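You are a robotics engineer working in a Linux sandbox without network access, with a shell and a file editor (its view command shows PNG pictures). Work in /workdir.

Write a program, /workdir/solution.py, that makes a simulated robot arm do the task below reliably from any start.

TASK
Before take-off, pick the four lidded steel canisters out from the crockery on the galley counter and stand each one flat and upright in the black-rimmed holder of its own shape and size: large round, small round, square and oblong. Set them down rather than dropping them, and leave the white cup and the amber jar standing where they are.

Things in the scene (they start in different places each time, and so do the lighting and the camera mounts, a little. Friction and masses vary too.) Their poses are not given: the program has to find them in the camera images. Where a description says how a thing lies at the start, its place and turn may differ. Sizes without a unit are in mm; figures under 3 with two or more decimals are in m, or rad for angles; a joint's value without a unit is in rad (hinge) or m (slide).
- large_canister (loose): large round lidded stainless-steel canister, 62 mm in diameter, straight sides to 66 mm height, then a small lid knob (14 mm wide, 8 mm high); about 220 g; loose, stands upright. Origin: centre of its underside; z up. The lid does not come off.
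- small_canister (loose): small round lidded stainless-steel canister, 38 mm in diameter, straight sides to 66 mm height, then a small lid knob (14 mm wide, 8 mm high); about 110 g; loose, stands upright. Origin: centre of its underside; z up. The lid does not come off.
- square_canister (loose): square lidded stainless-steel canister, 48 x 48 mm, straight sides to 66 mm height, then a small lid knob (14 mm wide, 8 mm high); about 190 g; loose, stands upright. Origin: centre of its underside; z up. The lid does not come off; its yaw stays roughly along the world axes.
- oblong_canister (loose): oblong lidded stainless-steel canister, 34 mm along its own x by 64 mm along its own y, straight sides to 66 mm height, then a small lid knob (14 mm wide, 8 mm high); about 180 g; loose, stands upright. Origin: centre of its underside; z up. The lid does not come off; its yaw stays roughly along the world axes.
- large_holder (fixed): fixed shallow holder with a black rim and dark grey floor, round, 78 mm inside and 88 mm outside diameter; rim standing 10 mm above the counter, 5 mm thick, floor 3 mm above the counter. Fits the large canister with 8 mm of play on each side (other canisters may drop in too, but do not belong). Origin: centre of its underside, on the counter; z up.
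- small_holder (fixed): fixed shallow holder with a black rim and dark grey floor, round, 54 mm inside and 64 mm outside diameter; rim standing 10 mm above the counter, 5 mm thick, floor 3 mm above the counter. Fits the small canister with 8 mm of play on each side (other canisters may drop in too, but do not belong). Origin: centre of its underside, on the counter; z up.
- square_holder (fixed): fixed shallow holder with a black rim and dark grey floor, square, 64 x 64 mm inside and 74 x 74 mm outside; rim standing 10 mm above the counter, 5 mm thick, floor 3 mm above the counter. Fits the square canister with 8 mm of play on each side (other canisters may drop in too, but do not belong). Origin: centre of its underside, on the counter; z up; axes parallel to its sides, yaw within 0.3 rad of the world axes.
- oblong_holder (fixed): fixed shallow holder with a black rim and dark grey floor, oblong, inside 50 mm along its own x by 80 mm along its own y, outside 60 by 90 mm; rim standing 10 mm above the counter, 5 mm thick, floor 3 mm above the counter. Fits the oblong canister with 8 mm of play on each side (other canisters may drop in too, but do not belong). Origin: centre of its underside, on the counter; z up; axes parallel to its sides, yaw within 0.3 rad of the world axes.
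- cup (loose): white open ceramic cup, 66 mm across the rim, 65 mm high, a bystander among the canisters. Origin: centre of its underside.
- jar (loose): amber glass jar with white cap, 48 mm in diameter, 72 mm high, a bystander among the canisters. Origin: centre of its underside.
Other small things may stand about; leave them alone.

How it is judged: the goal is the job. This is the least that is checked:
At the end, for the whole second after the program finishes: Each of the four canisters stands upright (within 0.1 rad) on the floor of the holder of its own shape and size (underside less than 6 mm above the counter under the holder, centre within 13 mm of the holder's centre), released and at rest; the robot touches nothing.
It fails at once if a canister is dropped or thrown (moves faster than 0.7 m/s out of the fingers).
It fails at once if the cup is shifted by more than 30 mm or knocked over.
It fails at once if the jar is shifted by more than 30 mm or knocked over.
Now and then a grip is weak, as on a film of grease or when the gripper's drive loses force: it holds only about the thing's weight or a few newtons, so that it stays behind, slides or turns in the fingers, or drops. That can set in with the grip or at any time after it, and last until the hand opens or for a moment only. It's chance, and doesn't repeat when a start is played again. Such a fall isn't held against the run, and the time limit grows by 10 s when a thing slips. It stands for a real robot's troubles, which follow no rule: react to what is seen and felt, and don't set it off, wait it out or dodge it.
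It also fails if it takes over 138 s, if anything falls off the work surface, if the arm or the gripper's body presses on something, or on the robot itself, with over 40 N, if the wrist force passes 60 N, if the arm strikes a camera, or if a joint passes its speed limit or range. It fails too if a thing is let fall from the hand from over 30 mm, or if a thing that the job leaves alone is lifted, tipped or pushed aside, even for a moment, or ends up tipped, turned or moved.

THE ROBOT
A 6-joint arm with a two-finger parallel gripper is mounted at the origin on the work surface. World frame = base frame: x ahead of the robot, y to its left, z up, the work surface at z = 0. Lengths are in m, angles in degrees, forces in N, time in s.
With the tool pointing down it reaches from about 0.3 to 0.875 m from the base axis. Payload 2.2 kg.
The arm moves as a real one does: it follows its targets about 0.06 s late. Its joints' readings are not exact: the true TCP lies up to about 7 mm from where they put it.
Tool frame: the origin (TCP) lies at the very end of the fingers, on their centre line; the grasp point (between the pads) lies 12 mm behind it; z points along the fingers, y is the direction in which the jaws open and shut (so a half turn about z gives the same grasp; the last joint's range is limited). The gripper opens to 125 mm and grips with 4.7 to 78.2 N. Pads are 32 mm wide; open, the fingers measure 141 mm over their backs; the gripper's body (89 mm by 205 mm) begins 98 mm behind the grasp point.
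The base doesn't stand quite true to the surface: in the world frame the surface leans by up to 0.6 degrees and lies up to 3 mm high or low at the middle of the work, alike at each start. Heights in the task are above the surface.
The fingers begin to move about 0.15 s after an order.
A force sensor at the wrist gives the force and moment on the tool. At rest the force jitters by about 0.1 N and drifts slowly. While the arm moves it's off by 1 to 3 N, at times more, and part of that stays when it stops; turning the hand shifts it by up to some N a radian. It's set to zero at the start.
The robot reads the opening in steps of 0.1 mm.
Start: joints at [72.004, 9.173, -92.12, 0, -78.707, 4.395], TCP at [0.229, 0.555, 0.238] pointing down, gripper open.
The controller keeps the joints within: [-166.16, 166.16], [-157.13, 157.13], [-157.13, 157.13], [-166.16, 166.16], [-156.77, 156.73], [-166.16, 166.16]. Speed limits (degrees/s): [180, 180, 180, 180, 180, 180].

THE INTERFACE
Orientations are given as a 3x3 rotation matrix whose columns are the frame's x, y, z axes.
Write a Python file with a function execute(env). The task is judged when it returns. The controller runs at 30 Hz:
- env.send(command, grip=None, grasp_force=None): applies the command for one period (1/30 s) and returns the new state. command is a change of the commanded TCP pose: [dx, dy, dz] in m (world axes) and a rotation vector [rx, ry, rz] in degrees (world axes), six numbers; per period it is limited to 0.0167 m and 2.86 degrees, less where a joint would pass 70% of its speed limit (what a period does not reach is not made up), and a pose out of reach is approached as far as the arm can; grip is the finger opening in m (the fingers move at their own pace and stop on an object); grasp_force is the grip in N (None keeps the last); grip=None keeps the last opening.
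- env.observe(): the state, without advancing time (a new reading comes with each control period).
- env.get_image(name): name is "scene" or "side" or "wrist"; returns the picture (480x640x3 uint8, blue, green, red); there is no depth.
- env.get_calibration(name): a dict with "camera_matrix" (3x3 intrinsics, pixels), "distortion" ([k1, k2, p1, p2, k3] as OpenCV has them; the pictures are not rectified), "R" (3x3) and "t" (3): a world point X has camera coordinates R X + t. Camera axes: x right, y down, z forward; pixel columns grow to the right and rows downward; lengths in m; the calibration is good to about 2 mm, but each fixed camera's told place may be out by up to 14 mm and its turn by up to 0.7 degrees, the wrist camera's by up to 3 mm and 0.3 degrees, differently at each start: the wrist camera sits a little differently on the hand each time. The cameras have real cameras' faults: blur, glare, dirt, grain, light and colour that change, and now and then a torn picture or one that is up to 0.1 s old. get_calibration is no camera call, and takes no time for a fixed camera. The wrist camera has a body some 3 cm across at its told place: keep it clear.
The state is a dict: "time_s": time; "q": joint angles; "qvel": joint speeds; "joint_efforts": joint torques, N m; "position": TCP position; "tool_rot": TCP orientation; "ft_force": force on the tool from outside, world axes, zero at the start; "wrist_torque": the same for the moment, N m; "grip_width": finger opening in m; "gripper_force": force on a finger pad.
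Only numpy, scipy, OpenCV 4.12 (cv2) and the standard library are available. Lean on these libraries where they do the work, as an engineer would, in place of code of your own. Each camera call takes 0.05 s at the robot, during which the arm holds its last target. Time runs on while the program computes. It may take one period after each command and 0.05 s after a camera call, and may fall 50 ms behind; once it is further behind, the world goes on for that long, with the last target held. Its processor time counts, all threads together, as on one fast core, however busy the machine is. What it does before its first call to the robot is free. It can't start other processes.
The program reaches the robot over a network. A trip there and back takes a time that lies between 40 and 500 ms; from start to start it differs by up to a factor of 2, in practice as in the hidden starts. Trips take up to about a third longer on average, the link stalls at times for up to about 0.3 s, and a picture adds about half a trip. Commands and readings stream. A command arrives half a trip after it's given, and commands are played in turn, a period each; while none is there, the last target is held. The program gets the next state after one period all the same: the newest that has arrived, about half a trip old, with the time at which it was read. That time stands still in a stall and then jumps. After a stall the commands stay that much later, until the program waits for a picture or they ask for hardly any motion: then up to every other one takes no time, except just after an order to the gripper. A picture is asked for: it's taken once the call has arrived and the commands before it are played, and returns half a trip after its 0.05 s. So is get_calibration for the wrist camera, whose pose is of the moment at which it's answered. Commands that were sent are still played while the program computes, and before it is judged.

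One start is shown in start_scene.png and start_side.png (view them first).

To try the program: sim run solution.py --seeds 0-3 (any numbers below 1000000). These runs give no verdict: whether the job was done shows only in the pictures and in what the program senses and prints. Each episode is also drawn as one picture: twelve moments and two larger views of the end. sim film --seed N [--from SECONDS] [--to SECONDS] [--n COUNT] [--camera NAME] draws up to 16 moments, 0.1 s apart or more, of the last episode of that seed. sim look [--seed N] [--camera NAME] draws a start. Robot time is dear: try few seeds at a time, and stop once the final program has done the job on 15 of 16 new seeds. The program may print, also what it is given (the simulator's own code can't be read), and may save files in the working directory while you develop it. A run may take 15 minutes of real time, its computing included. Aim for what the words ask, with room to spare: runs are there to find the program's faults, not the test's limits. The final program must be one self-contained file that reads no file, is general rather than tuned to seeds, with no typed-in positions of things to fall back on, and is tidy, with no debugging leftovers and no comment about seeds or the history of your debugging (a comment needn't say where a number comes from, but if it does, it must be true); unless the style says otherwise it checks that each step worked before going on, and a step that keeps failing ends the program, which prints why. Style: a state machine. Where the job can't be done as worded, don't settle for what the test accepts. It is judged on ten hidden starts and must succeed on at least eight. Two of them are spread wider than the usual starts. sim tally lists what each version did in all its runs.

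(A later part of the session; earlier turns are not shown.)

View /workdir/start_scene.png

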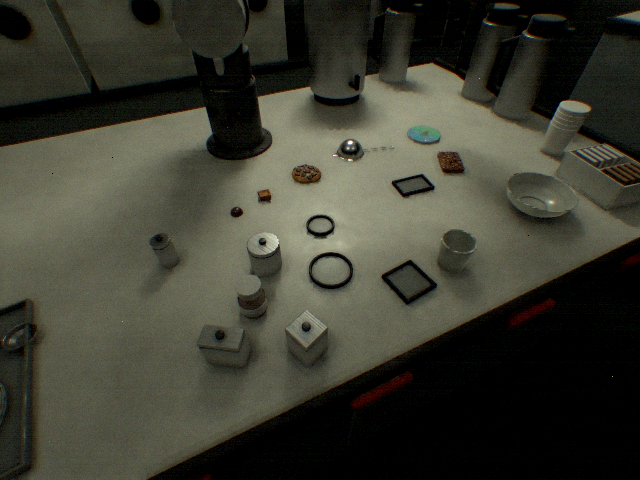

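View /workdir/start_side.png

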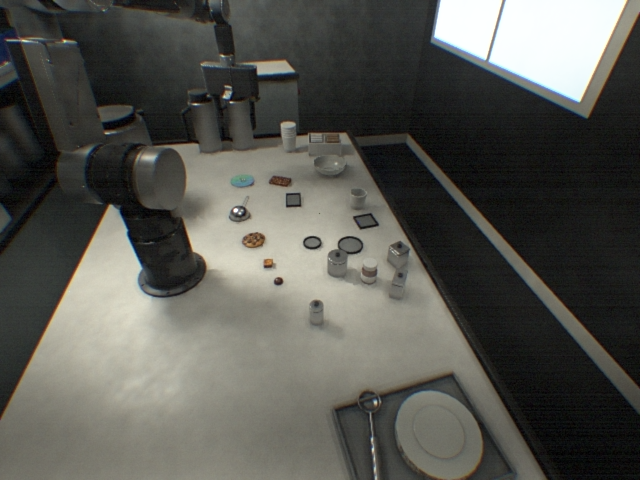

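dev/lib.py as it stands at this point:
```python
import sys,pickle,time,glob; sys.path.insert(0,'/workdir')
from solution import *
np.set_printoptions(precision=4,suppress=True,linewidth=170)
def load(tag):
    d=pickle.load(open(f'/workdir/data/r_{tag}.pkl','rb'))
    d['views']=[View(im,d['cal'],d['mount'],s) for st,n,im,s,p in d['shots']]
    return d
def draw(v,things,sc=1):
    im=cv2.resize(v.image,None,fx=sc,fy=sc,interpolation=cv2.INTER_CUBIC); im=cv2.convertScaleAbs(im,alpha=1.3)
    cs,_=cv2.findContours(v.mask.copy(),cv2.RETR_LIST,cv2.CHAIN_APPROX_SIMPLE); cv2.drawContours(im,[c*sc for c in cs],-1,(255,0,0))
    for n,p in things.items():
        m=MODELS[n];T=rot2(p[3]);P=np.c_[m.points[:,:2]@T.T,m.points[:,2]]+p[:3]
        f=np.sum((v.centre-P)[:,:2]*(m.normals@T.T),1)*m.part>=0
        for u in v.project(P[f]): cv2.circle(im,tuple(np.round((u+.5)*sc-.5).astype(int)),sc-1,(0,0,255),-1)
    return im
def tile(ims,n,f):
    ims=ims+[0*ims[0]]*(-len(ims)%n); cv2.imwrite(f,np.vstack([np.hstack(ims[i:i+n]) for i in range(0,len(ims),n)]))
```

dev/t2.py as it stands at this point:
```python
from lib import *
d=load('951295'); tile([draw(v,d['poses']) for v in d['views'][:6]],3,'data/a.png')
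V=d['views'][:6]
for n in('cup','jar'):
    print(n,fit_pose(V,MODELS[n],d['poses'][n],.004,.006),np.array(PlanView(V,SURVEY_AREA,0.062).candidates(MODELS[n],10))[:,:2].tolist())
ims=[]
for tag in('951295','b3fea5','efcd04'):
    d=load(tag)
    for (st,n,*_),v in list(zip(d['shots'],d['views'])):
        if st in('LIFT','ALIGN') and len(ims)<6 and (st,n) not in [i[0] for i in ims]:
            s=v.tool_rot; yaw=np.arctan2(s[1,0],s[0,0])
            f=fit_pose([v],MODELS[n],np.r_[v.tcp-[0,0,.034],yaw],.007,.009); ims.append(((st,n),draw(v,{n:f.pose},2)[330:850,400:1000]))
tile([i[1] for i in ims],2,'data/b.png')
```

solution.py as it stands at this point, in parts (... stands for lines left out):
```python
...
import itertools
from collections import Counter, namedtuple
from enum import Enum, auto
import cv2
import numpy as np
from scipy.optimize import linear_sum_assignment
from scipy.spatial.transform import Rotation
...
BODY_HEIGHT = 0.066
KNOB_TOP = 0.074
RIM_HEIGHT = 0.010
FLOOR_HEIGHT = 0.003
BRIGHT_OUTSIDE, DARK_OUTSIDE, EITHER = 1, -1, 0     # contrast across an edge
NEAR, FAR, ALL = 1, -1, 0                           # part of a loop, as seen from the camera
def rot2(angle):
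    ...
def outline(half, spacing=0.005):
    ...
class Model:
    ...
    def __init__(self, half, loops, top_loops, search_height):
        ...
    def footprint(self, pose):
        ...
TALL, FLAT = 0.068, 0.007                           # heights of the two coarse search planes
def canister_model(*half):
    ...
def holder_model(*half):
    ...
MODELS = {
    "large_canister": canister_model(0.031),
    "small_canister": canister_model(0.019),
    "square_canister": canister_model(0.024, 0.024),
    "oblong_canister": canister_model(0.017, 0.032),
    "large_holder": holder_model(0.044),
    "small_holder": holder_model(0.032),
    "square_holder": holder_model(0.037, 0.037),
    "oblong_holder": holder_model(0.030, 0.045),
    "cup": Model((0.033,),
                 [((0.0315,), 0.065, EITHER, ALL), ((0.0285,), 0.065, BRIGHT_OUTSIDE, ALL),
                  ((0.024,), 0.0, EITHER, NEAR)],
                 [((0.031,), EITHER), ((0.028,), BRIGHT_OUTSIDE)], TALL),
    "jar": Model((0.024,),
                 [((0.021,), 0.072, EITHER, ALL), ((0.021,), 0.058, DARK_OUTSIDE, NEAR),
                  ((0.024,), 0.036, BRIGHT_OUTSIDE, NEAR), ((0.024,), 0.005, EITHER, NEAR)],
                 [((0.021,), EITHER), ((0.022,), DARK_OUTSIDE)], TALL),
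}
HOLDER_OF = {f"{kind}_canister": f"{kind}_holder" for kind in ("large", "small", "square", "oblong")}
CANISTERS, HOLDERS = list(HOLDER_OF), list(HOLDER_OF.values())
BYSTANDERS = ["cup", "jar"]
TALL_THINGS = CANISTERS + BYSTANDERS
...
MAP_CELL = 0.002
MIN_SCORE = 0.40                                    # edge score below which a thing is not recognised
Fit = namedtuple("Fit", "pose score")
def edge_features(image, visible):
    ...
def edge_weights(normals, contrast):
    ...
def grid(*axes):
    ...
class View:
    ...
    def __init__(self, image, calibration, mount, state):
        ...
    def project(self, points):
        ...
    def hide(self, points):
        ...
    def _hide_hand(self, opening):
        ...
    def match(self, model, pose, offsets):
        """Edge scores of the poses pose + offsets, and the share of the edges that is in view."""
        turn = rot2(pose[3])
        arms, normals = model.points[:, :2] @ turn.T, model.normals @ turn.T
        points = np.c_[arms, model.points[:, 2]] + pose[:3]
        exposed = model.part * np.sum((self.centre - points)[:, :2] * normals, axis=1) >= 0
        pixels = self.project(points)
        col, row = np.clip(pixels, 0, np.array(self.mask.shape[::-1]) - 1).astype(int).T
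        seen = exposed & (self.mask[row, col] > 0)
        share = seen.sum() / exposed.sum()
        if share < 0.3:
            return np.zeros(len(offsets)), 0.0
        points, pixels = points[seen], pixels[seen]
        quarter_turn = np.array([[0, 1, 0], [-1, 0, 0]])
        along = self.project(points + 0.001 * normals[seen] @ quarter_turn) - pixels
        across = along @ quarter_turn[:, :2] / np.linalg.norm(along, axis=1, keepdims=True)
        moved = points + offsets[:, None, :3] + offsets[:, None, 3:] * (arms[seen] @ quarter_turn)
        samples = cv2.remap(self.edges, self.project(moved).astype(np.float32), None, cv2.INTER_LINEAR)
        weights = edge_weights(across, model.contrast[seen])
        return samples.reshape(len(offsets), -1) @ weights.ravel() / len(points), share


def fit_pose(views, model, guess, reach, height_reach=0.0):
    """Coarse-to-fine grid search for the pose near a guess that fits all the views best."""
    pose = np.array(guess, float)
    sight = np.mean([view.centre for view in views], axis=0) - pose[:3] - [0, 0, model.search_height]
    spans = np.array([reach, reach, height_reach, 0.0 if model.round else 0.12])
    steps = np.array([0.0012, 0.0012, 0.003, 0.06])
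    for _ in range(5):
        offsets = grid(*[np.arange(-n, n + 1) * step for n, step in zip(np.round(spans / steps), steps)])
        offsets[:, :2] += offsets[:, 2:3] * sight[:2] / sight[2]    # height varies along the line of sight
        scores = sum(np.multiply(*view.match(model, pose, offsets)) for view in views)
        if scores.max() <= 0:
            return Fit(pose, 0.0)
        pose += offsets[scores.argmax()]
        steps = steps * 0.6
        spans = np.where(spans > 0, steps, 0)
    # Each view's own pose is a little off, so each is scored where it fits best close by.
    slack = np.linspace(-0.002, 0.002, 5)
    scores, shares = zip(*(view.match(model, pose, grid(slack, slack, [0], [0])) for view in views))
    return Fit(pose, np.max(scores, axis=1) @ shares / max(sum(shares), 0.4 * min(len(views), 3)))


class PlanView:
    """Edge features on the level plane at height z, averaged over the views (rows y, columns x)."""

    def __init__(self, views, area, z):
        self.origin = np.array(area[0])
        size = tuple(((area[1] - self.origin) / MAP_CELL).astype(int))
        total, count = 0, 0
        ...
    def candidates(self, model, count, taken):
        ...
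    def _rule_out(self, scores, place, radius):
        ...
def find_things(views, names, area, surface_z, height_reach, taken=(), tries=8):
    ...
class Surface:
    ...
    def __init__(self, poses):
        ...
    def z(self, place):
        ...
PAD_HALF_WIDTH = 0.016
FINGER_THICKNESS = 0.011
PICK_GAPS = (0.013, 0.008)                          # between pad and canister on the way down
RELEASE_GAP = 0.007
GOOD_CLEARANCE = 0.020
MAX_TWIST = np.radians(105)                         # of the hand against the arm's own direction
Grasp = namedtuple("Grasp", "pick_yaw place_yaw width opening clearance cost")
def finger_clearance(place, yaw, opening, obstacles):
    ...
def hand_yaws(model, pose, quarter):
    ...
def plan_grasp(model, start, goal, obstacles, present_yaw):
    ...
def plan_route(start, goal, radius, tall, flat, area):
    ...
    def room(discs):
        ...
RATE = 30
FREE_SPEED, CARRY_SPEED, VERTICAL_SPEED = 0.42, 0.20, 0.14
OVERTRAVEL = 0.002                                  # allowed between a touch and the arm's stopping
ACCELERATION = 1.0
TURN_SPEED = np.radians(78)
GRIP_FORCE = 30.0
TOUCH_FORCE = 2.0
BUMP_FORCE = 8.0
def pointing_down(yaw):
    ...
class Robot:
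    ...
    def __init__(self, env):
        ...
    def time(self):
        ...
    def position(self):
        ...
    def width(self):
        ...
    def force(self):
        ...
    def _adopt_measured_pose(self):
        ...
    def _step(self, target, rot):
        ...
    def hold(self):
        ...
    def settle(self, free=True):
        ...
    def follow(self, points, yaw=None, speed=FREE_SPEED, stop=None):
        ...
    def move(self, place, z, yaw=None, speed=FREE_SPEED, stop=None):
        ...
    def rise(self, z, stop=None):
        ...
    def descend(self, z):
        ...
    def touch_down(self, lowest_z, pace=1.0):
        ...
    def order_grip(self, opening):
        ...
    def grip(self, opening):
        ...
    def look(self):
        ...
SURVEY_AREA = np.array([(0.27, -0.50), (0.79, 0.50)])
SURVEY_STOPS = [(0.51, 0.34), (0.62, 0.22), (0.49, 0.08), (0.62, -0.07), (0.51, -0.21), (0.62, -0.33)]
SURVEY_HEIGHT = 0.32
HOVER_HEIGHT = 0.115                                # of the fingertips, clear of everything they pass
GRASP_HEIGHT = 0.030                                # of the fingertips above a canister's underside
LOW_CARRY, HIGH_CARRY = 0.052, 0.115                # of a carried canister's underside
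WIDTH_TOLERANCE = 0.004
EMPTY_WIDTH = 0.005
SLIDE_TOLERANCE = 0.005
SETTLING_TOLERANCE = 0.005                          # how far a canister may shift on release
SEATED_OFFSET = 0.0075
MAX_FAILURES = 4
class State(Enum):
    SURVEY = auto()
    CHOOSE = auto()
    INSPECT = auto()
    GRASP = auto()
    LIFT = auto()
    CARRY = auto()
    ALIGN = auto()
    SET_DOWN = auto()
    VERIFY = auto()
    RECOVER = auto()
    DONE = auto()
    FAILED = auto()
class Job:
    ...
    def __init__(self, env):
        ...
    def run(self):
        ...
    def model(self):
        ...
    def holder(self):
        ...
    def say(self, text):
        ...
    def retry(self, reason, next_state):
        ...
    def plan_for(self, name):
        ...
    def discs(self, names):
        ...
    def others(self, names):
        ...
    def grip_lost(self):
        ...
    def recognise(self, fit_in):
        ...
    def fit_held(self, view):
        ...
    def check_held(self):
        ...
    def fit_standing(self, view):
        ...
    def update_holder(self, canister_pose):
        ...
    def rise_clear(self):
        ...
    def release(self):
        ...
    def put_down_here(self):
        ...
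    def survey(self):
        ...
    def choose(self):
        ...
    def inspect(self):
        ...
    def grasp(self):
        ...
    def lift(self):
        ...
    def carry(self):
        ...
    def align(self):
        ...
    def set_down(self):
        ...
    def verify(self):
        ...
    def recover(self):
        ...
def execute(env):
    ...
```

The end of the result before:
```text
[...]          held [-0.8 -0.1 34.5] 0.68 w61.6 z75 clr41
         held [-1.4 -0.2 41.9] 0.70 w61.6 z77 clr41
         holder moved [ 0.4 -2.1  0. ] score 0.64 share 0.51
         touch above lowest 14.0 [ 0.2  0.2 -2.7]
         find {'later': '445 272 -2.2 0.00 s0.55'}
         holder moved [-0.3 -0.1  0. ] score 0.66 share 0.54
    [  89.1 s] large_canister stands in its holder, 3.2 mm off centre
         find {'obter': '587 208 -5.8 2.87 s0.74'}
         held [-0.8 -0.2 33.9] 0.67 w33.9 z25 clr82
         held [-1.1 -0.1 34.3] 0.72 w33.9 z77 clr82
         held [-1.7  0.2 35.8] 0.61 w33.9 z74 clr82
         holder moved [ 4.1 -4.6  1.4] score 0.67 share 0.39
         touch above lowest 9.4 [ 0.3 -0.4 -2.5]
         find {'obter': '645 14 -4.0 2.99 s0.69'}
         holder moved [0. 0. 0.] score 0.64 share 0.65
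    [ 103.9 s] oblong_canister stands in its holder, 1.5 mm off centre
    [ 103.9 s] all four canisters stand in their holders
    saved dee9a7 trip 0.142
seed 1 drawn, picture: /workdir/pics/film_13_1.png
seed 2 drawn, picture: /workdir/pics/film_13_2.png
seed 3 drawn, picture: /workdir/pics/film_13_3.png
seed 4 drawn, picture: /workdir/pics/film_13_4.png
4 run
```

```bash
cd /workdir; cat > dev/show.py <<'E'
from lib import *
d=load(sys.argv[1]); a,b=int(sys.argv[2]),int(sys.argv[3]); ims=[]
for k in range(a,min(b,len(d['shots']))):
    st,n,_,s,p=d['shots'][k]; p=d['shots'][k+1][4] if k+1<len(d['shots']) else d['poses']
    im=draw(d['views'][k],{q:p[q] for q in ([n,HOLDER_OF[n]] if st in('INSPECT','VERIFY') else [HOLDER_OF[n]] if st=='ALIGN' else [])},2)
    im=cv2.resize(im[240:840,380:1020],None,fx=.75,fy=.75,interpolation=cv2.INTER_AREA) if len(sys.argv)<5 else cv2.resize(im,(640,480),interpolation=cv2.INTER_AREA)
    cv2.putText(im,f"{k} {st} {s['time_s']:.1f}",(5,20),0,.7,(0,255,255),2); ims.append(im)
tile(ims,4 if len(sys.argv)<5 else 3,'data/a.png')
E
python3 dev/show.py dee9a7 6 18
```

View /workdir/data/a.png

View /workdir/pics/film_13_4.png

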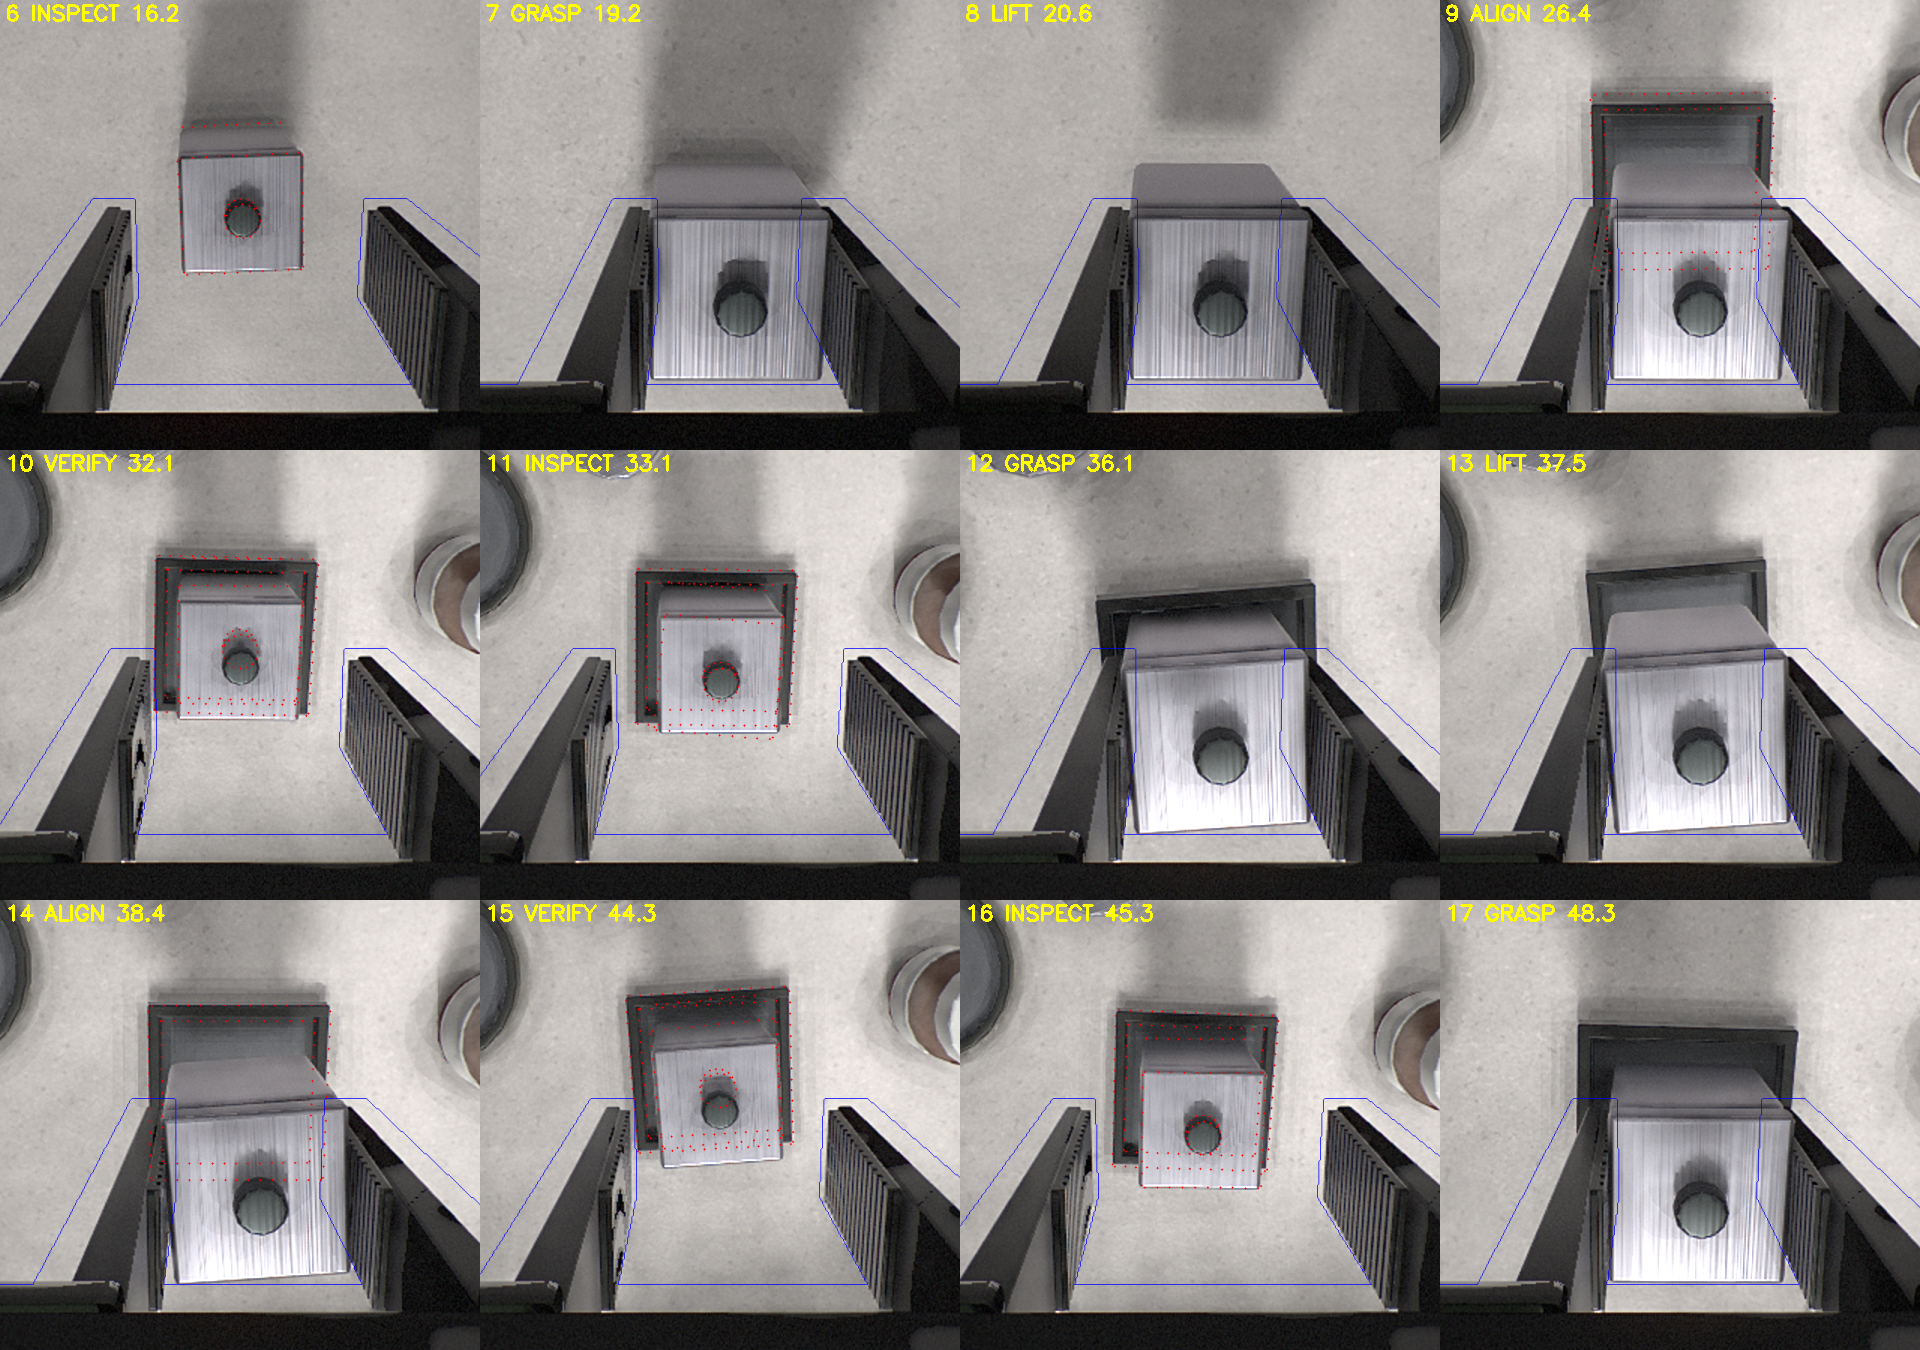

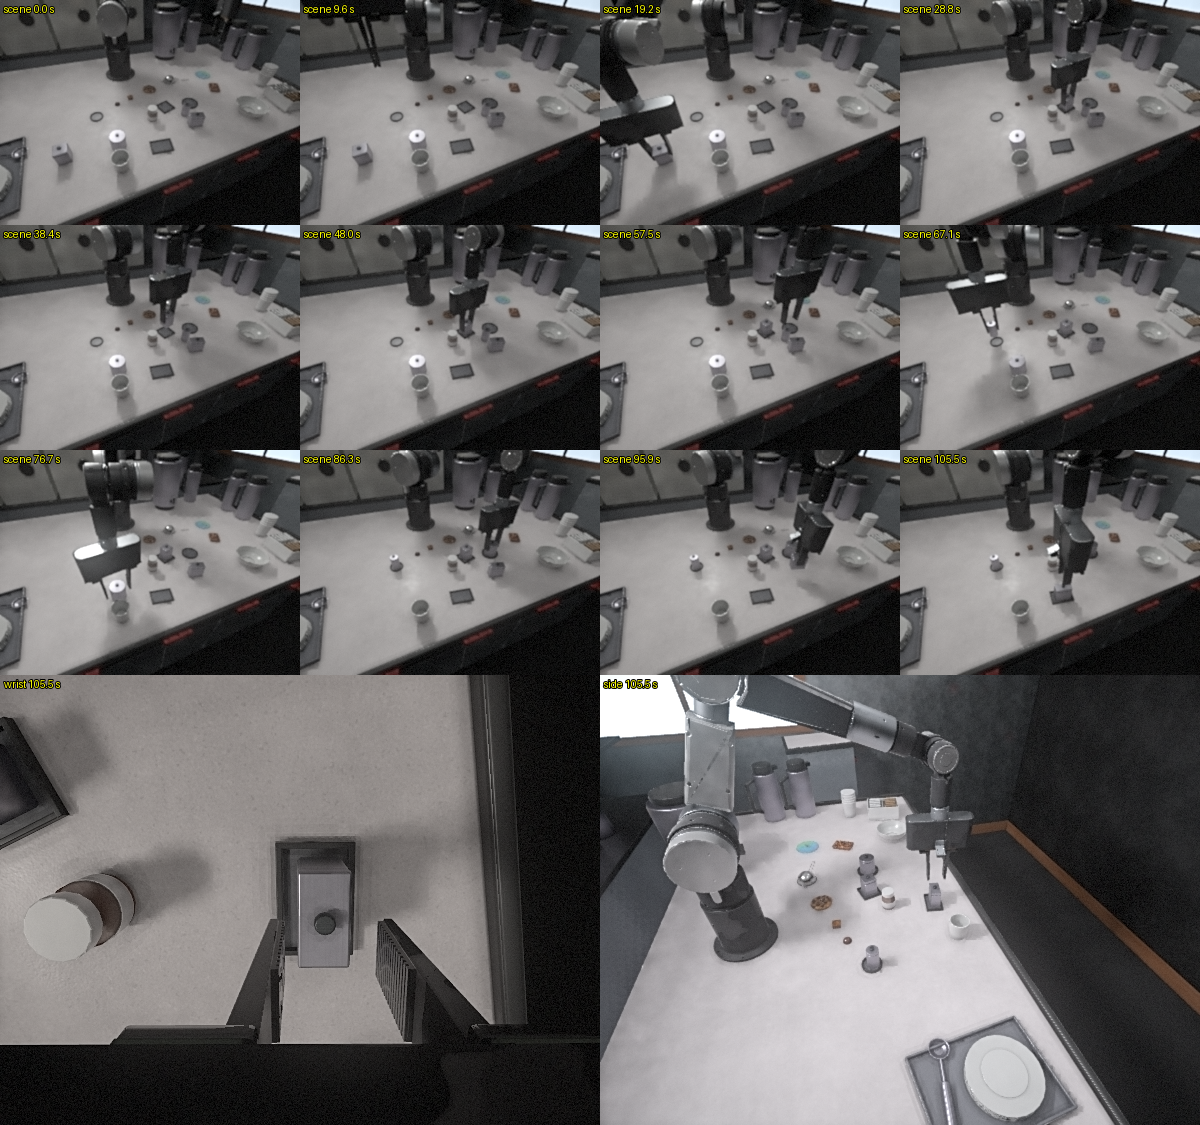

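```bash
cd /workdir; cat > dev/edlib.py <<'E'
class Ed:
    def __init__(s): s.s=open('/workdir/solution.py').read()
    def rep(s,a,b):
        assert s.s.count(a)==1,(s.s.count(a),a); s.s=s.s.replace(a,b)
    def between(s,a,b,new):
        assert s.s.count(a)==1,(s.s.count(a),a)
        i=s.s.index(a); j=s.s.index(b,i); s.s=s.s[:i]+new+s.s[j:]
    def save(s): open('/workdir/solution.py','w').write(s.s)
E
cat > dev/ed2.py <<'E'
from edlib import *
e=Ed()
e.between("        quarter_turn = np.array","class PlanView",'''        quarter_turn = np.array([[0, 1, 0], [-1, 0, 0]])

        def flow(direction):
            return (self.project(points + 0.001 * direction) - pixels) / 0.001

        along = flow(normals[seen] @ quarter_turn)
        across = along @ quarter_turn[:, :2] / np.linalg.norm(along, axis=1, keepdims=True)
        flows = np.array([flow(direction).ravel() for direction in (*np.eye(3), arms[seen] @ quarter_turn)])
        moved = np.float32(offsets) @ np.float32(flows) + np.float32(pixels.ravel())
        samples = cv2.remap(self.edges, moved.reshape(len(offsets), -1, 2), None, cv2.INTER_LINEAR)
        weights = np.float32(edge_weights(across, model.contrast[seen]))
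        return samples.reshape(len(offsets), -1) @ weights.ravel() / len(points), share


def fit_pose(views, model, guess, reach, height_reach=0.0, yaw_reach=0.12):
    """Coarse-to-fine grid search for the pose near a guess that fits all the views best."""
    pose = np.array(guess, float)
    pixel = (views[0].centre[2] - pose[2] - model.search_height) / views[0].K[0, 0]
    spans = np.array([reach, reach, height_reach, 0.0 if model.round else yaw_reach])
    steps = pixel * np.array([1.5, 1.5, 3.0, 2.0 / model.radius])
    for _ in range(5):
        offsets = grid(*[np.arange(-n, n + 1) * step for n, step in zip(np.ceil(spans / steps), steps)])
        scores = sum(np.multiply(*view.match(model, pose, offsets)) for view in views)
        if scores.max() <= 0:
            return Fit(pose, 0.0)
        pose += offsets[scores.argmax()]
        steps = steps * 0.6
        spans = np.where(spans > 0, steps, 0)
    # Each view's own pose is a little off, so each is scored where it fits best close by.
    slack = pixel * np.arange(-2, 3)
    scores, shares = zip(*(view.match(model, pose, grid(slack, slack, [0], [0])) for view in views))
    return Fit(pose, np.max(scores, axis=1) @ shares / max(sum(shares), 0.4 * min(len(views), 3)))


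''')
e.save()
E
python3 dev/ed2.py
cat > dev/t5.py <<'E'
import lib, solution as S
from lib import *
def feats(k,c,b,pre=0.7):
    def f(image,visible):
        smooth=cv2.GaussianBlur(image,(0,0),pre)
        gx,gy=cv2.Scharr(smooth,-1,1,0),cv2.Scharr(smooth,-1,0,1);power=gx*gx+gy*gy
        noise=np.median(power[visible][::7]) if visible.any() else 0
        pk=cv2.dilate(power,np.ones((k,k),np.uint8))
        scale=visible/np.sqrt(pk+np.float32(16*noise+c*c+1e-3));ux,uy=gx*scale,gy*scale
        return cv2.GaussianBlur(cv2.merge([ux,uy,ux*ux-uy*uy,2*ux*uy]),(0,0),b)
    return f
def can(half,seam):
    lid,knob=tuple(h-.0005 for h in half),(.0065,)
    return Model(half,[(lid,.066,0,0),(half,0,0,1),(knob,.074,0,0),(knob,.074,1,-1),(knob,.066,1,1)]+([(half,seam,0,1)] if seam else []),[(lid,0),(knob,1)],TALL)
def hide(v,m,p):
    c=p[:2]+1.1*(m.footprint(p)-p[:2]); v.hide(np.array([(x,y,p[2]+z) for x,y in c for z in (0,.066)]))
def run(tags):
    out={k:[] for k in('hand','insp','hold','ver','sc','sh','sv','z')}
    for tag in tags:
        d=load(tag); P0=d['shots'][6][4]; sf=Surface(list(P0.values()))
        for k,((st,n,_,s,p),v) in enumerate(zip(d['shots'],d['views'])):
            if st=='SURVEY': continue
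            m=MODELS[n];h=HOLDER_OF[n];yaw=np.arctan2(v.tool_rot[1,0],v.tool_rot[0,0]); q=abs(s['grip_width']-2*m.half[-1])>.004
            if st=='INSPECT':
                g=p[n].copy();g[2]=sf.z(g);f=fit_pose([v],m,g,.009,0,.2);ins=f.pose;out['sc'].append(f.score)
            if st in('GRASP','LIFT','ALIGN'):
                f=fit_pose([v],m,np.r_[v.tcp-[0,0,.03],yaw+q*np.pi/2],.007);r=v.tool_rot.T@(f.pose[:3]-v.tcp);out['sh'].append(f.score)
                if st=='GRASP': r0=r;out['insp'].append((v.tool_rot.T@(f.pose-ins)[:3])[0]*1e3)
                else: out['hand'].append((r-r0)[0]*1e3)
                held=f.pose
            if st=='VERIFY':
                g=p[n].copy();f=fit_pose([v],m,g,.009,0,.2);out['ver'].append((v.tool_rot.T@(f.pose[:3]-np.r_[v.tcp[:2]+(v.tool_rot@ra)[:2],f.pose[2]]))[0]*1e3);held=f.pose;out['sc'].append(f.score)
            if st in('ALIGN','VERIFY'):
                hide(v,m,held);g=P0[h].copy();g[2]=sf.z(g);f=fit_pose([v],MODELS[h],g,.007);out['sv'].append(f.score)
                if st=='ALIGN': ha=f.pose;ra=r
                else: out['hold'].append(np.linalg.norm((f.pose-ha)[:2])*1e3)
    np.set_printoptions(precision=1)
    for k in('hand','insp','hold','ver'): print('  ',k,np.array(out[k]))
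    print('  ',[(k,round(min(out[k]),2),round(np.mean(out[k]),2)) for k in('sc','sh','sv')])
T=['9c40ef','f05bf5','75e431','dee9a7']
if __name__=='__main__':
  for k,c,b,seam in[(1,0,.8,0),(3,0,.8,0),(5,0,.7,0),(5,1,.7,0),(5,1,.7,.061),(5,2,.7,0)]:
    print(k,c,b,seam);S.edge_features=feats(k,c,b)
    for n in CANISTERS: MODELS[n]=can(MODELS[n].half,seam)
    run(T)
E
python3 dev/t5.py 2>&1 | sed 's/np.float..//g'
```

```text
1 0 0.8 0
   hand [-0.1 -0.3 -0.5 -0.  -0.1 -0.1 -0.   0.1 -0.1  0.2  0.1  0.2 -0.3 -0.3  4.   3.4  0.1  0.2  0.1  0.1 -0.5  0.1  0.   0.  -0.1  0.1 -0.  -0.   0.1  0.2 -0.   0.5 -0.4
  3.1  0.1  0.3]
   insp [ 1.5  0.3  0.7  0.9  0.4  0.5  0.9  0.1  0.9  0.5  0.6  0.9  0.2  0.2 -0.4 -0.5  0.9  0.8]
   hold [0.4 4.4 0.2 3.6 0.7 0.5 0.5 0.4 0.1 0.  0.4 0.7 4.3 0.5 1.1 0.5 0.1 0.1]
   ver [-0.6 -1.2 -0.2 -1.6 -0.9 -1.3 -0.5 -3.3 -0.5 -0.5 -0.6 -0.5 -0.5  1.2  1.1 -0.9 -2.6 -1.3]
   [('sc', (0.54), (0.65)), ('sh', (0.44), (0.57)), ('sv', (0.56), (0.7))]
3 0 0.8 0
   hand [-0.   0.2 -0.3 -0.2  0.1  0.1 -0.2  0.2  0.1  0.2  0.1  0.2 -0.1 -0.1  3.9  3.8 -0.   0.3  0.   0.1 -0.4  0.2  0.   0.  -0.2  0.  -0.1 -0.  -0.1  0.   0.  -0.1  0.
  3.1  0.1  0.2]
   insp [ 1.3  0.5  0.5  1.2  0.4  0.4  0.2  0.2  1.1  0.6  0.8  0.9  0.2  0.5 -0.1  0.6  1.   0.7]
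   hold [4.4 4.7 0.2 4.1 0.3 0.5 0.4 0.3 0.1 0.1 0.3 0.6 4.9 0.4 0.5 0.8 0.1 0.7]
   ver [-1.1 -1.1  0.2 -2.  -0.9 -1.4 -0.4 -3.5 -0.8 -0.5 -0.6 -0.6  0.1  1.   0.8 -1.3 -2.5 -1.1]
   [('sc', (0.35), (0.42)), ('sh', (0.28), (0.37)), ('sv', (0.41), (0.52))]
5 0 0.7 0
   hand [-0.   0.2 -0.4 -0.3 -0.   0.  -0.1  0.2  0.1  0.2  0.   0.2 -0.1 -0.1  4.   3.8 -0.1  0.2  0.1  0.2 -0.4  0.3  0.   0.  -0.4  0.  -0.1 -0.1 -0.   0.   0.1 -0.1  0.
  3.1  0.   0.2]
   insp [1.8 0.5 0.5 1.2 0.4 0.6 0.2 0.4 1.4 0.5 0.7 1.  0.3 0.7 0.1 0.7 1.  0.8]
   hold [0.2 4.3 4.2 0.2 0.3 0.7 0.3 0.5 0.1 3.2 0.2 0.6 0.2 0.6 0.4 0.5 0.3 0.8]
   ver [-1.1 -1.2  0.  -2.  -0.9 -1.5 -0.4 -3.5 -0.8 -0.5 -0.7 -0.6 -0.2  0.8  0.7 -1.1 -2.5 -1.2]
   [('sc', (0.31), (0.39)), ('sh', (0.26), (0.34)), ('sv', (0.38), (0.51))]
5 1 0.7 0
   hand [-0.   0.2 -0.3 -0.2 -0.   0.  -0.2  0.2  0.1  0.2  0.1  0.2 -0.1 -0.   3.9  3.8  0.   0.1  0.1  0.2 -0.4  0.3  0.   0.  -0.4  0.  -0.1 -0.1  0.1  0.1  0.1 -0.1  0.1
  3.1  0.   0.2]
   insp [1.9 0.5 0.5 1.2 0.4 0.6 0.2 0.4 1.4 0.5 0.7 1.  0.3 0.7 0.3 0.7 0.9 0.8]
   hold [0.3 4.2 4.  0.2 0.3 0.7 0.4 0.4 0.1 3.2 0.3 0.5 0.2 0.6 0.3 0.5 0.3 0.8]
   ver [-1.  -1.2  0.  -2.  -0.8 -1.5 -0.5 -3.5 -0.8 -0.5 -0.6 -0.6 -0.7  0.9  0.6 -1.2 -2.7 -1.2]
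   [('sc', (0.29), (0.37)), ('sh', (0.26), (0.32)), ('sv', (0.37), (0.49))]
5 1 0.7 0.061
   hand [ 0.   0.1 -0.2  0.1  0.  -0.2 -0.1  0.2  0.1  0.3  0.1  0.2 -0.1 -0.1  3.7  3.8  0.   0.1  0.1  0.2  0.   0.2  0.   0.   0.   0.1 -0.1 -0.1  0.   0.1  0.1 -0.4  0.
  3.   0.   0.1]
   insp [1.8 0.5 0.8 1.1 0.4 0.4 0.6 0.4 1.5 0.5 0.8 0.9 0.7 0.7 0.2 0.8 0.9 0.6]
   hold [0.3 4.2 4.  0.2 0.3 0.7 0.4 0.4 0.1 3.2 0.3 0.3 0.2 0.6 0.3 0.4 0.3 0.8]
   ver [-0.8 -1.5  0.2 -2.  -0.7 -1.3 -0.5 -3.4 -0.9 -0.5 -0.7 -0.6 -0.7  0.9  0.5 -0.9 -2.4 -1.2]
   [('sc', (0.27), (0.34)), ('sh', (0.23), (0.31)), ('sv', (0.37), (0.5))]
5 2 0.7 0
   hand [-0.  -0.2 -0.3 -0.1 -0.   0.1  0.   0.4  0.1  0.2  0.1  0.2 -0.1 -0.1  3.7  3.8 -0.   0.1  0.1  0.2  0.   0.3 -0.   0.  -0.4  0.1 -0.1 -0.   0.1  0.2 -0.  -0.1 -0.
  3.1  0.1  0.2]
   insp [1.9 0.5 0.5 1.  0.4 0.6 0.2 0.4 1.5 0.5 0.6 1.  0.5 0.7 0.2 0.8 0.9 0.7]
   hold [0.4 4.2 0.2 0.1 0.3 0.6 0.4 0.4 0.1 0.1 0.3 0.4 0.5 0.5 0.3 0.4 0.2 0.8]
   ver [-0.6 -1.3  0.  -2.  -0.7 -1.3 -0.4 -3.6 -0.8 -0.6 -0.7 -0.6 -0.7  1.   0.5 -1.2 -2.9 -1.2]
   [('sc', (0.26), (0.33)), ('sh', (0.21), (0.29)), ('sv', (0.35), (0.47))]
```

```bash
cd /workdir; cat > dev/t6.py <<'E'
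from t5 import *
ims=[]
for tag,ns in(('9c40ef',('oblong_canister','square_canister','large_canister','small_canister')),('dee9a7',('square_canister',)),('f05bf5',('small_canister',))):
    d=load(tag);P0=d['shots'][6][4]; sf=Surface(list(P0.values()));seen=set()
    for (st,n,_,s,p),v in zip(d['shots'],d['views']):
        if n in ns and st in('ALIGN','VERIFY') and (n,st) not in seen:
            seen.add((n,st));m=MODELS[n];h=HOLDER_OF[n];yaw=np.arctan2(v.tool_rot[1,0],v.tool_rot[0,0]); q=abs(s['grip_width']-2*m.half[-1])>.004
            f=fit_pose([v],m,np.r_[v.tcp-[0,0,.03],yaw+q*np.pi/2] if st=='ALIGN' else p[n],.008);hide(v,m,f.pose)
            g=P0[h].copy();g[2]=sf.z(g);f=fit_pose([v],MODELS[h],g,.007);ims.append(draw(v,{h:f.pose},2)[280:700,460:940]);print(n,st,(f.pose-g)*1e3,f.score)
tile(ims,4,'data/a.png')
E
python3 dev/t6.py
```

View /workdir/data/a.png

```text
oblong_canister ALIGN [-0.914   0.      0.      5.4078] 0.7242920398712158
oblong_canister VERIFY [-1.247  -0.2215  0.      2.1843] 0.5599687099456787
square_canister ALIGN [-2.5438 -2.2938  0.     -2.4587] 0.5901040434837341
square_canister VERIFY [-1.7169 -6.6542  0.     22.1252] 0.5694596171379089
large_canister ALIGN [-0.7959 -1.2524  0.      0.    ] 0.6131214499473572
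large_canister VERIFY [-0.6147 -1.1574  0.      0.    ] 0.6582995653152466
small_canister ALIGN [-2.8609 -3.4459  0.      0.    ] 0.6356276273727417
small_canister VERIFY [ 0.2217 -5.3794  0.      0.    ] 0.5618237257003784
square_canister ALIGN [ 3.5337 -0.5756  0.      9.6409] 0.7019345164299011
square_canister VERIFY [-0.645  -1.7125  0.      0.    ] 0.7657952308654785
small_canister ALIGN [-1.8275  0.3377  0.      0.    ] 0.7331809997558594
small_canister VERIFY [-1.4957  0.      0.      0.    ] 0.6093961596488953
```

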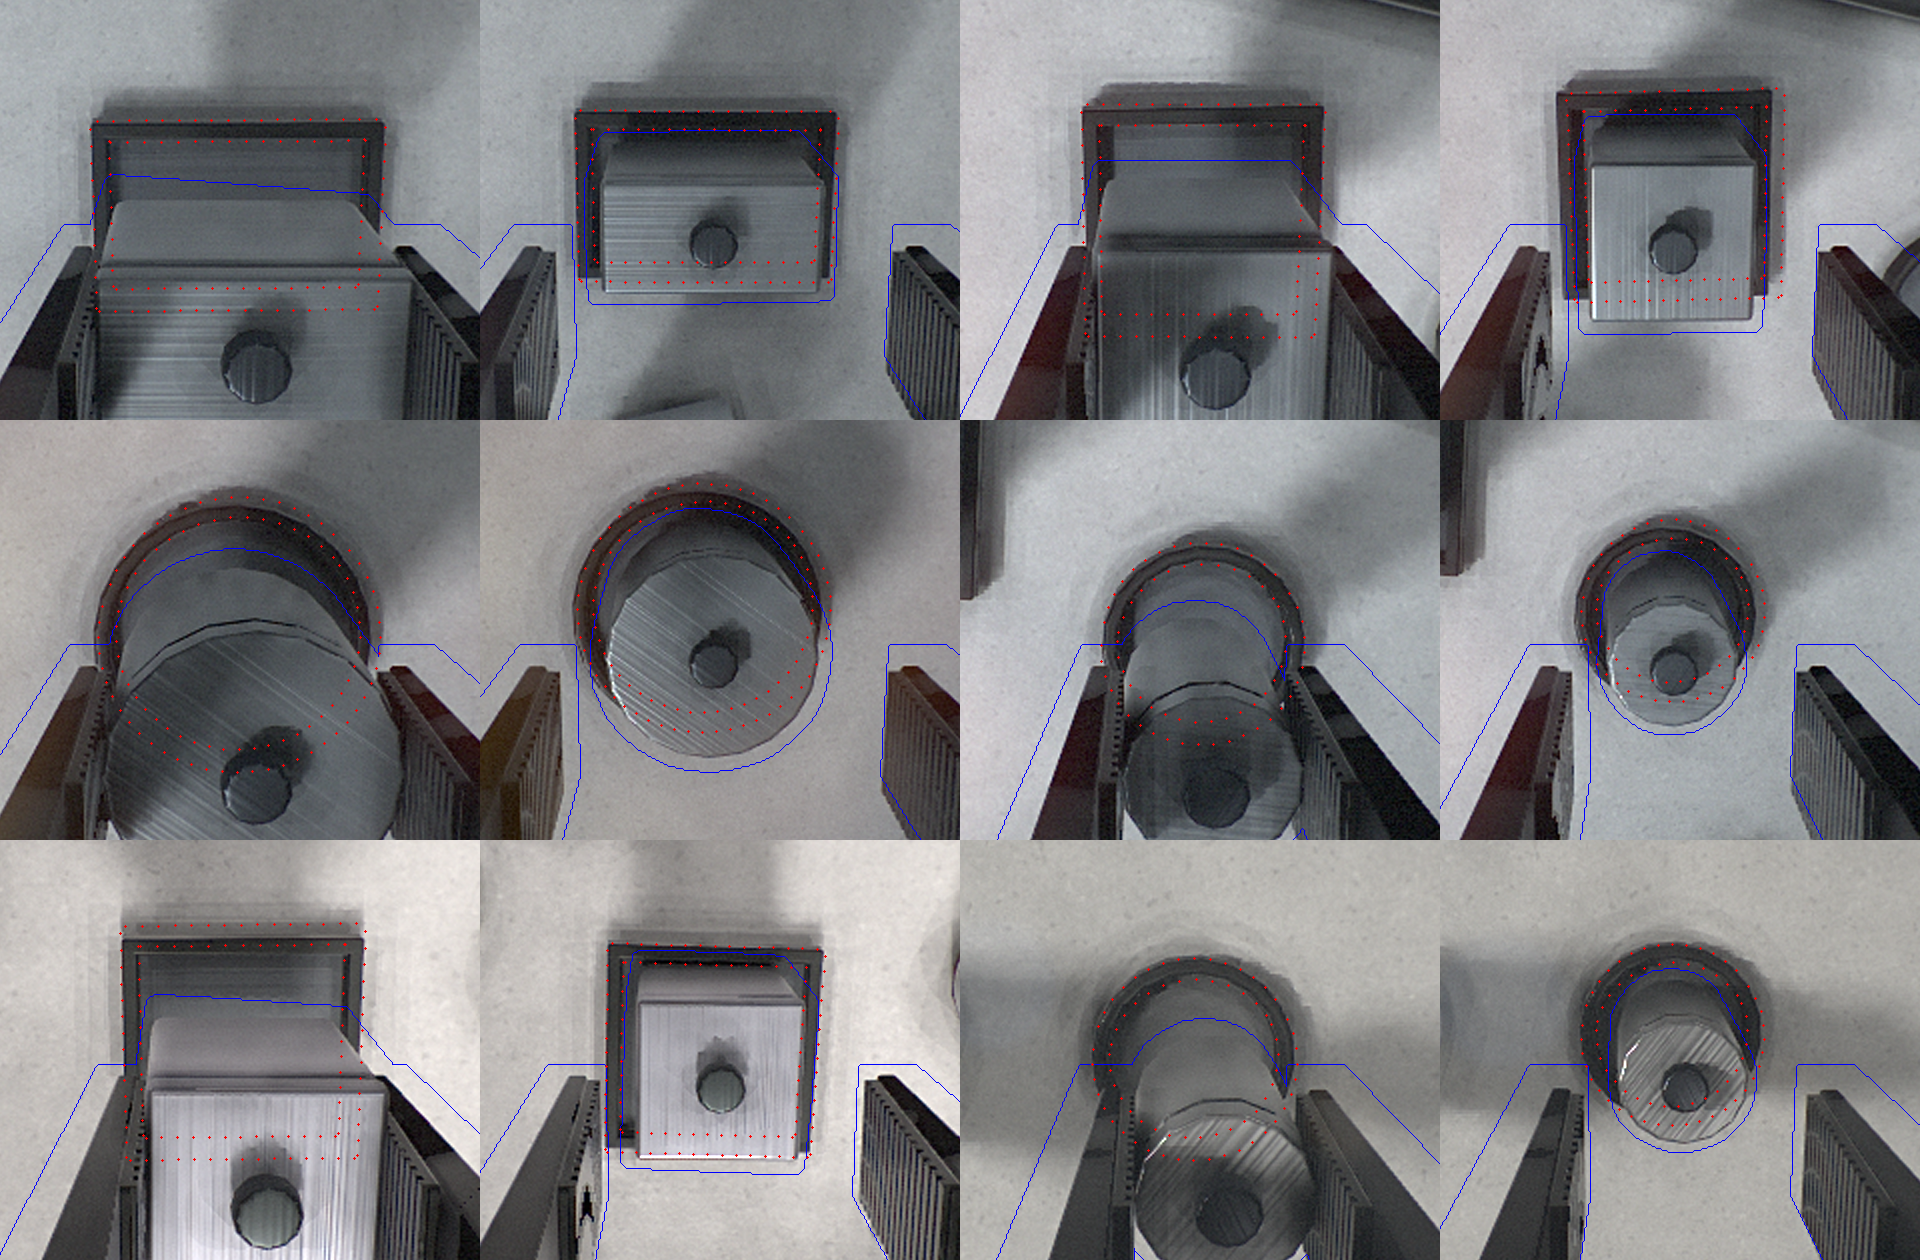

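```bash
cd /workdir; cat > dev/t7.py <<'E'
from t5 import *
for c in (0,1,2,4,6):
    print(c); S.edge_features=feats(1,c,.8); run(T)
S.edge_features=feats(1,0,.8)
for tag in T:
    d=load(tag);o=[]
    for (st,n,_,s,p),v in zip(d['shots'],d['views']):
        if st in('GRASP','LIFT','ALIGN') and not MODELS[n].round:
            m=MODELS[n];yaw=np.arctan2(v.tool_rot[1,0],v.tool_rot[0,0])+(abs(s['grip_width']-2*m.half[-1])>.004)*np.pi/2
            f=fit_pose([v],m,np.r_[v.tcp-[0,0,.03],yaw],.008);o.append(f'{f.pose[3]-yaw:.3f}/{f.score:.2f}')
    print(o)
E
python3 dev/t7.py 2>&1 | sed 's/np.float..//g'
```

```text
0
   hand [-0.1 -0.3 -0.5 -0.  -0.1 -0.1 -0.   0.1 -0.1  0.2  0.1  0.2 -0.3 -0.3  4.   3.4  0.1  0.2  0.1  0.1 -0.5  0.1  0.   0.  -0.1  0.1 -0.  -0.   0.1  0.2 -0.   0.5 -0.4
  3.1  0.1  0.3]
   insp [ 1.5  0.3  0.7  0.9  0.4  0.5  0.9  0.1  0.9  0.5  0.6  0.9  0.2  0.2 -0.4 -0.5  0.9  0.8]
   hold [0.4 4.4 0.2 3.6 0.7 0.5 0.5 0.4 0.1 0.  0.4 0.7 4.3 0.5 1.1 0.5 0.1 0.1]
   ver [-0.6 -1.2 -0.2 -1.6 -0.9 -1.3 -0.5 -3.3 -0.5 -0.5 -0.6 -0.5 -0.5  1.2  1.1 -0.9 -2.6 -1.3]
   [('sc', (0.54), (0.65)), ('sh', (0.44), (0.57)), ('sv', (0.56), (0.7))]
1
   hand [-0.1 -0.3 -0.3 -0.1 -0.   0.1 -0.   0.1  0.1  0.3  0.   0.2 -0.2 -0.1  3.9  3.4  0.   0.2  0.1  0.2 -0.2  0.1  0.   0.  -0.2  0.1 -0.1 -0.1  0.1  0.2  0.   0.4 -0.1
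  3.1  0.1  0.3]
   insp [ 1.9  0.3  0.6  0.9  0.4  0.5  0.3  0.2  1.   0.4  0.7  0.9  0.2  0.4 -0.2 -0.3  0.8  0.7]
   hold [0.2 4.4 3.5 3.7 2.9 0.6 0.4 0.2 0.2 0.1 0.3 0.6 0.2 0.6 0.7 4.1 0.2 0.1]
   ver [-0.8 -1.1 -0.2 -1.6 -0.9 -1.1 -0.5 -3.4 -0.5 -0.5 -0.6 -0.6 -0.6  1.2  0.9 -1.  -2.9 -1.1]
   [('sc', (0.47), (0.57)), ('sh', (0.36), (0.5)), ('sv', (0.5), (0.64))]
2
   hand [-0.1 -0.2 -0.1 -0.  -0.1  0.   0.1  0.5  0.1  0.3  0.   0.2 -0.1 -0.   3.7  3.8 -0.   0.2  0.   0.2  0.   0.4  0.   0.  -0.1  0.2 -0.2 -0.1  0.1  0.2 -0.1 -0.2  0.1
  3.1  0.1  0.2]
   insp [ 1.8  0.2  0.7  0.8  0.3  0.6  0.3  0.4  1.1  0.4  0.7  0.9  0.2  0.5 -0.   0.6  0.6  0.7]
   hold [0.2 4.7 3.5 0.3 0.4 0.7 0.4 0.3 0.1 0.3 0.3 0.5 0.3 0.4 0.4 4.3 0.4 0.1]
   ver [-0.6 -1.1 -0.1 -2.  -0.7 -1.1 -0.5 -3.7 -0.7 -0.5 -0.9 -0.6 -0.7  1.1  0.8 -1.2 -2.8 -1.1]
   [('sc', (0.36), (0.46)), ('sh', (0.25), (0.41)), ('sv', (0.42), (0.57))]
4
   hand [ 0.  -0.1 -0.1 -0.1 -0.1  0.1  0.   0.4  0.1  0.3  0.1  0.1 -0.  -0.   3.7  3.7 -0.1  0.1  0.1  0.2  0.   0.3  0.   0.  -0.1  0.3 -0.1 -0.1  0.2  0.2  0.  -0.1 -0.
  3.  -0.   0.2]
   insp [1.8 0.2 0.5 1.  0.4 0.6 0.3 0.5 1.2 0.4 0.7 0.8 0.3 0.7 0.1 0.7 0.5 0.8]
   hold [0.2 4.8 0.3 0.2 0.3 0.7 0.4 0.4 0.3 0.2 0.2 0.3 0.4 0.5 0.2 0.5 0.4 0.5]
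   ver [-0.6 -1.2 -0.  -2.  -0.7 -1.  -0.3 -3.8 -0.6 -0.4 -0.8 -0.6 -0.8  1.1  0.7 -1.1 -3.  -1.2]
   [('sc', (0.22), (0.31)), ('sh', (0.14), (0.28)), ('sv', (0.31), (0.46))]
6
   hand [-0.   0.2  0.   0.1 -0.2  0.1  0.1  0.4  0.2  0.3  0.1  0.1 -0.   0.   3.5  3.6  0.   0.1  0.2  0.3  0.1  0.3  0.   0.  -0.   0.3 -0.2 -0.1  0.1  0.2  0.1 -0.1 -0.1
  2.8  0.   0.2]
   insp [1.8 0.1 0.6 1.  0.4 0.6 0.4 0.5 1.3 0.2 0.7 0.9 0.3 0.8 0.1 0.7 0.5 0.9]
   hold [0.2 4.3 0.3 0.2 0.2 0.5 0.3 0.2 0.2 0.3 0.3 3.9 0.5 0.6 0.3 0.5 0.4 3.5]
   ver [-0.6 -1.2 -0.  -2.  -0.8 -1.2 -0.3 -3.8 -0.5 -0.5 -0.8 -0.6 -0.8  1.   0.7 -1.1 -3.1 -1.2]
   [('sc', (0.15), (0.22)), ('sh', (0.09), (0.21)), ('sv', (0.24), (0.38))]
['0.000/0.56', '0.003/0.59', '-0.079/0.53', '-0.010/0.49', '0.016/0.52', '0.005/0.52']
['-0.022/0.51', '-0.003/0.48', '0.000/0.52', '0.003/0.52', '-0.034/0.45', '0.086/0.53']
['0.002/0.64', '0.007/0.64', '0.007/0.56', '0.000/0.71', '-0.002/0.71', '-0.016/0.57']
['0.017/0.58', '-0.005/0.63', '-0.070/0.60', '0.013/0.60', '0.077/0.69', '0.077/0.64', '0.014/0.61', '0.010/0.65', '0.013/0.65', '-0.002/0.63', '0.003/0.64', '0.007/0.56']
```

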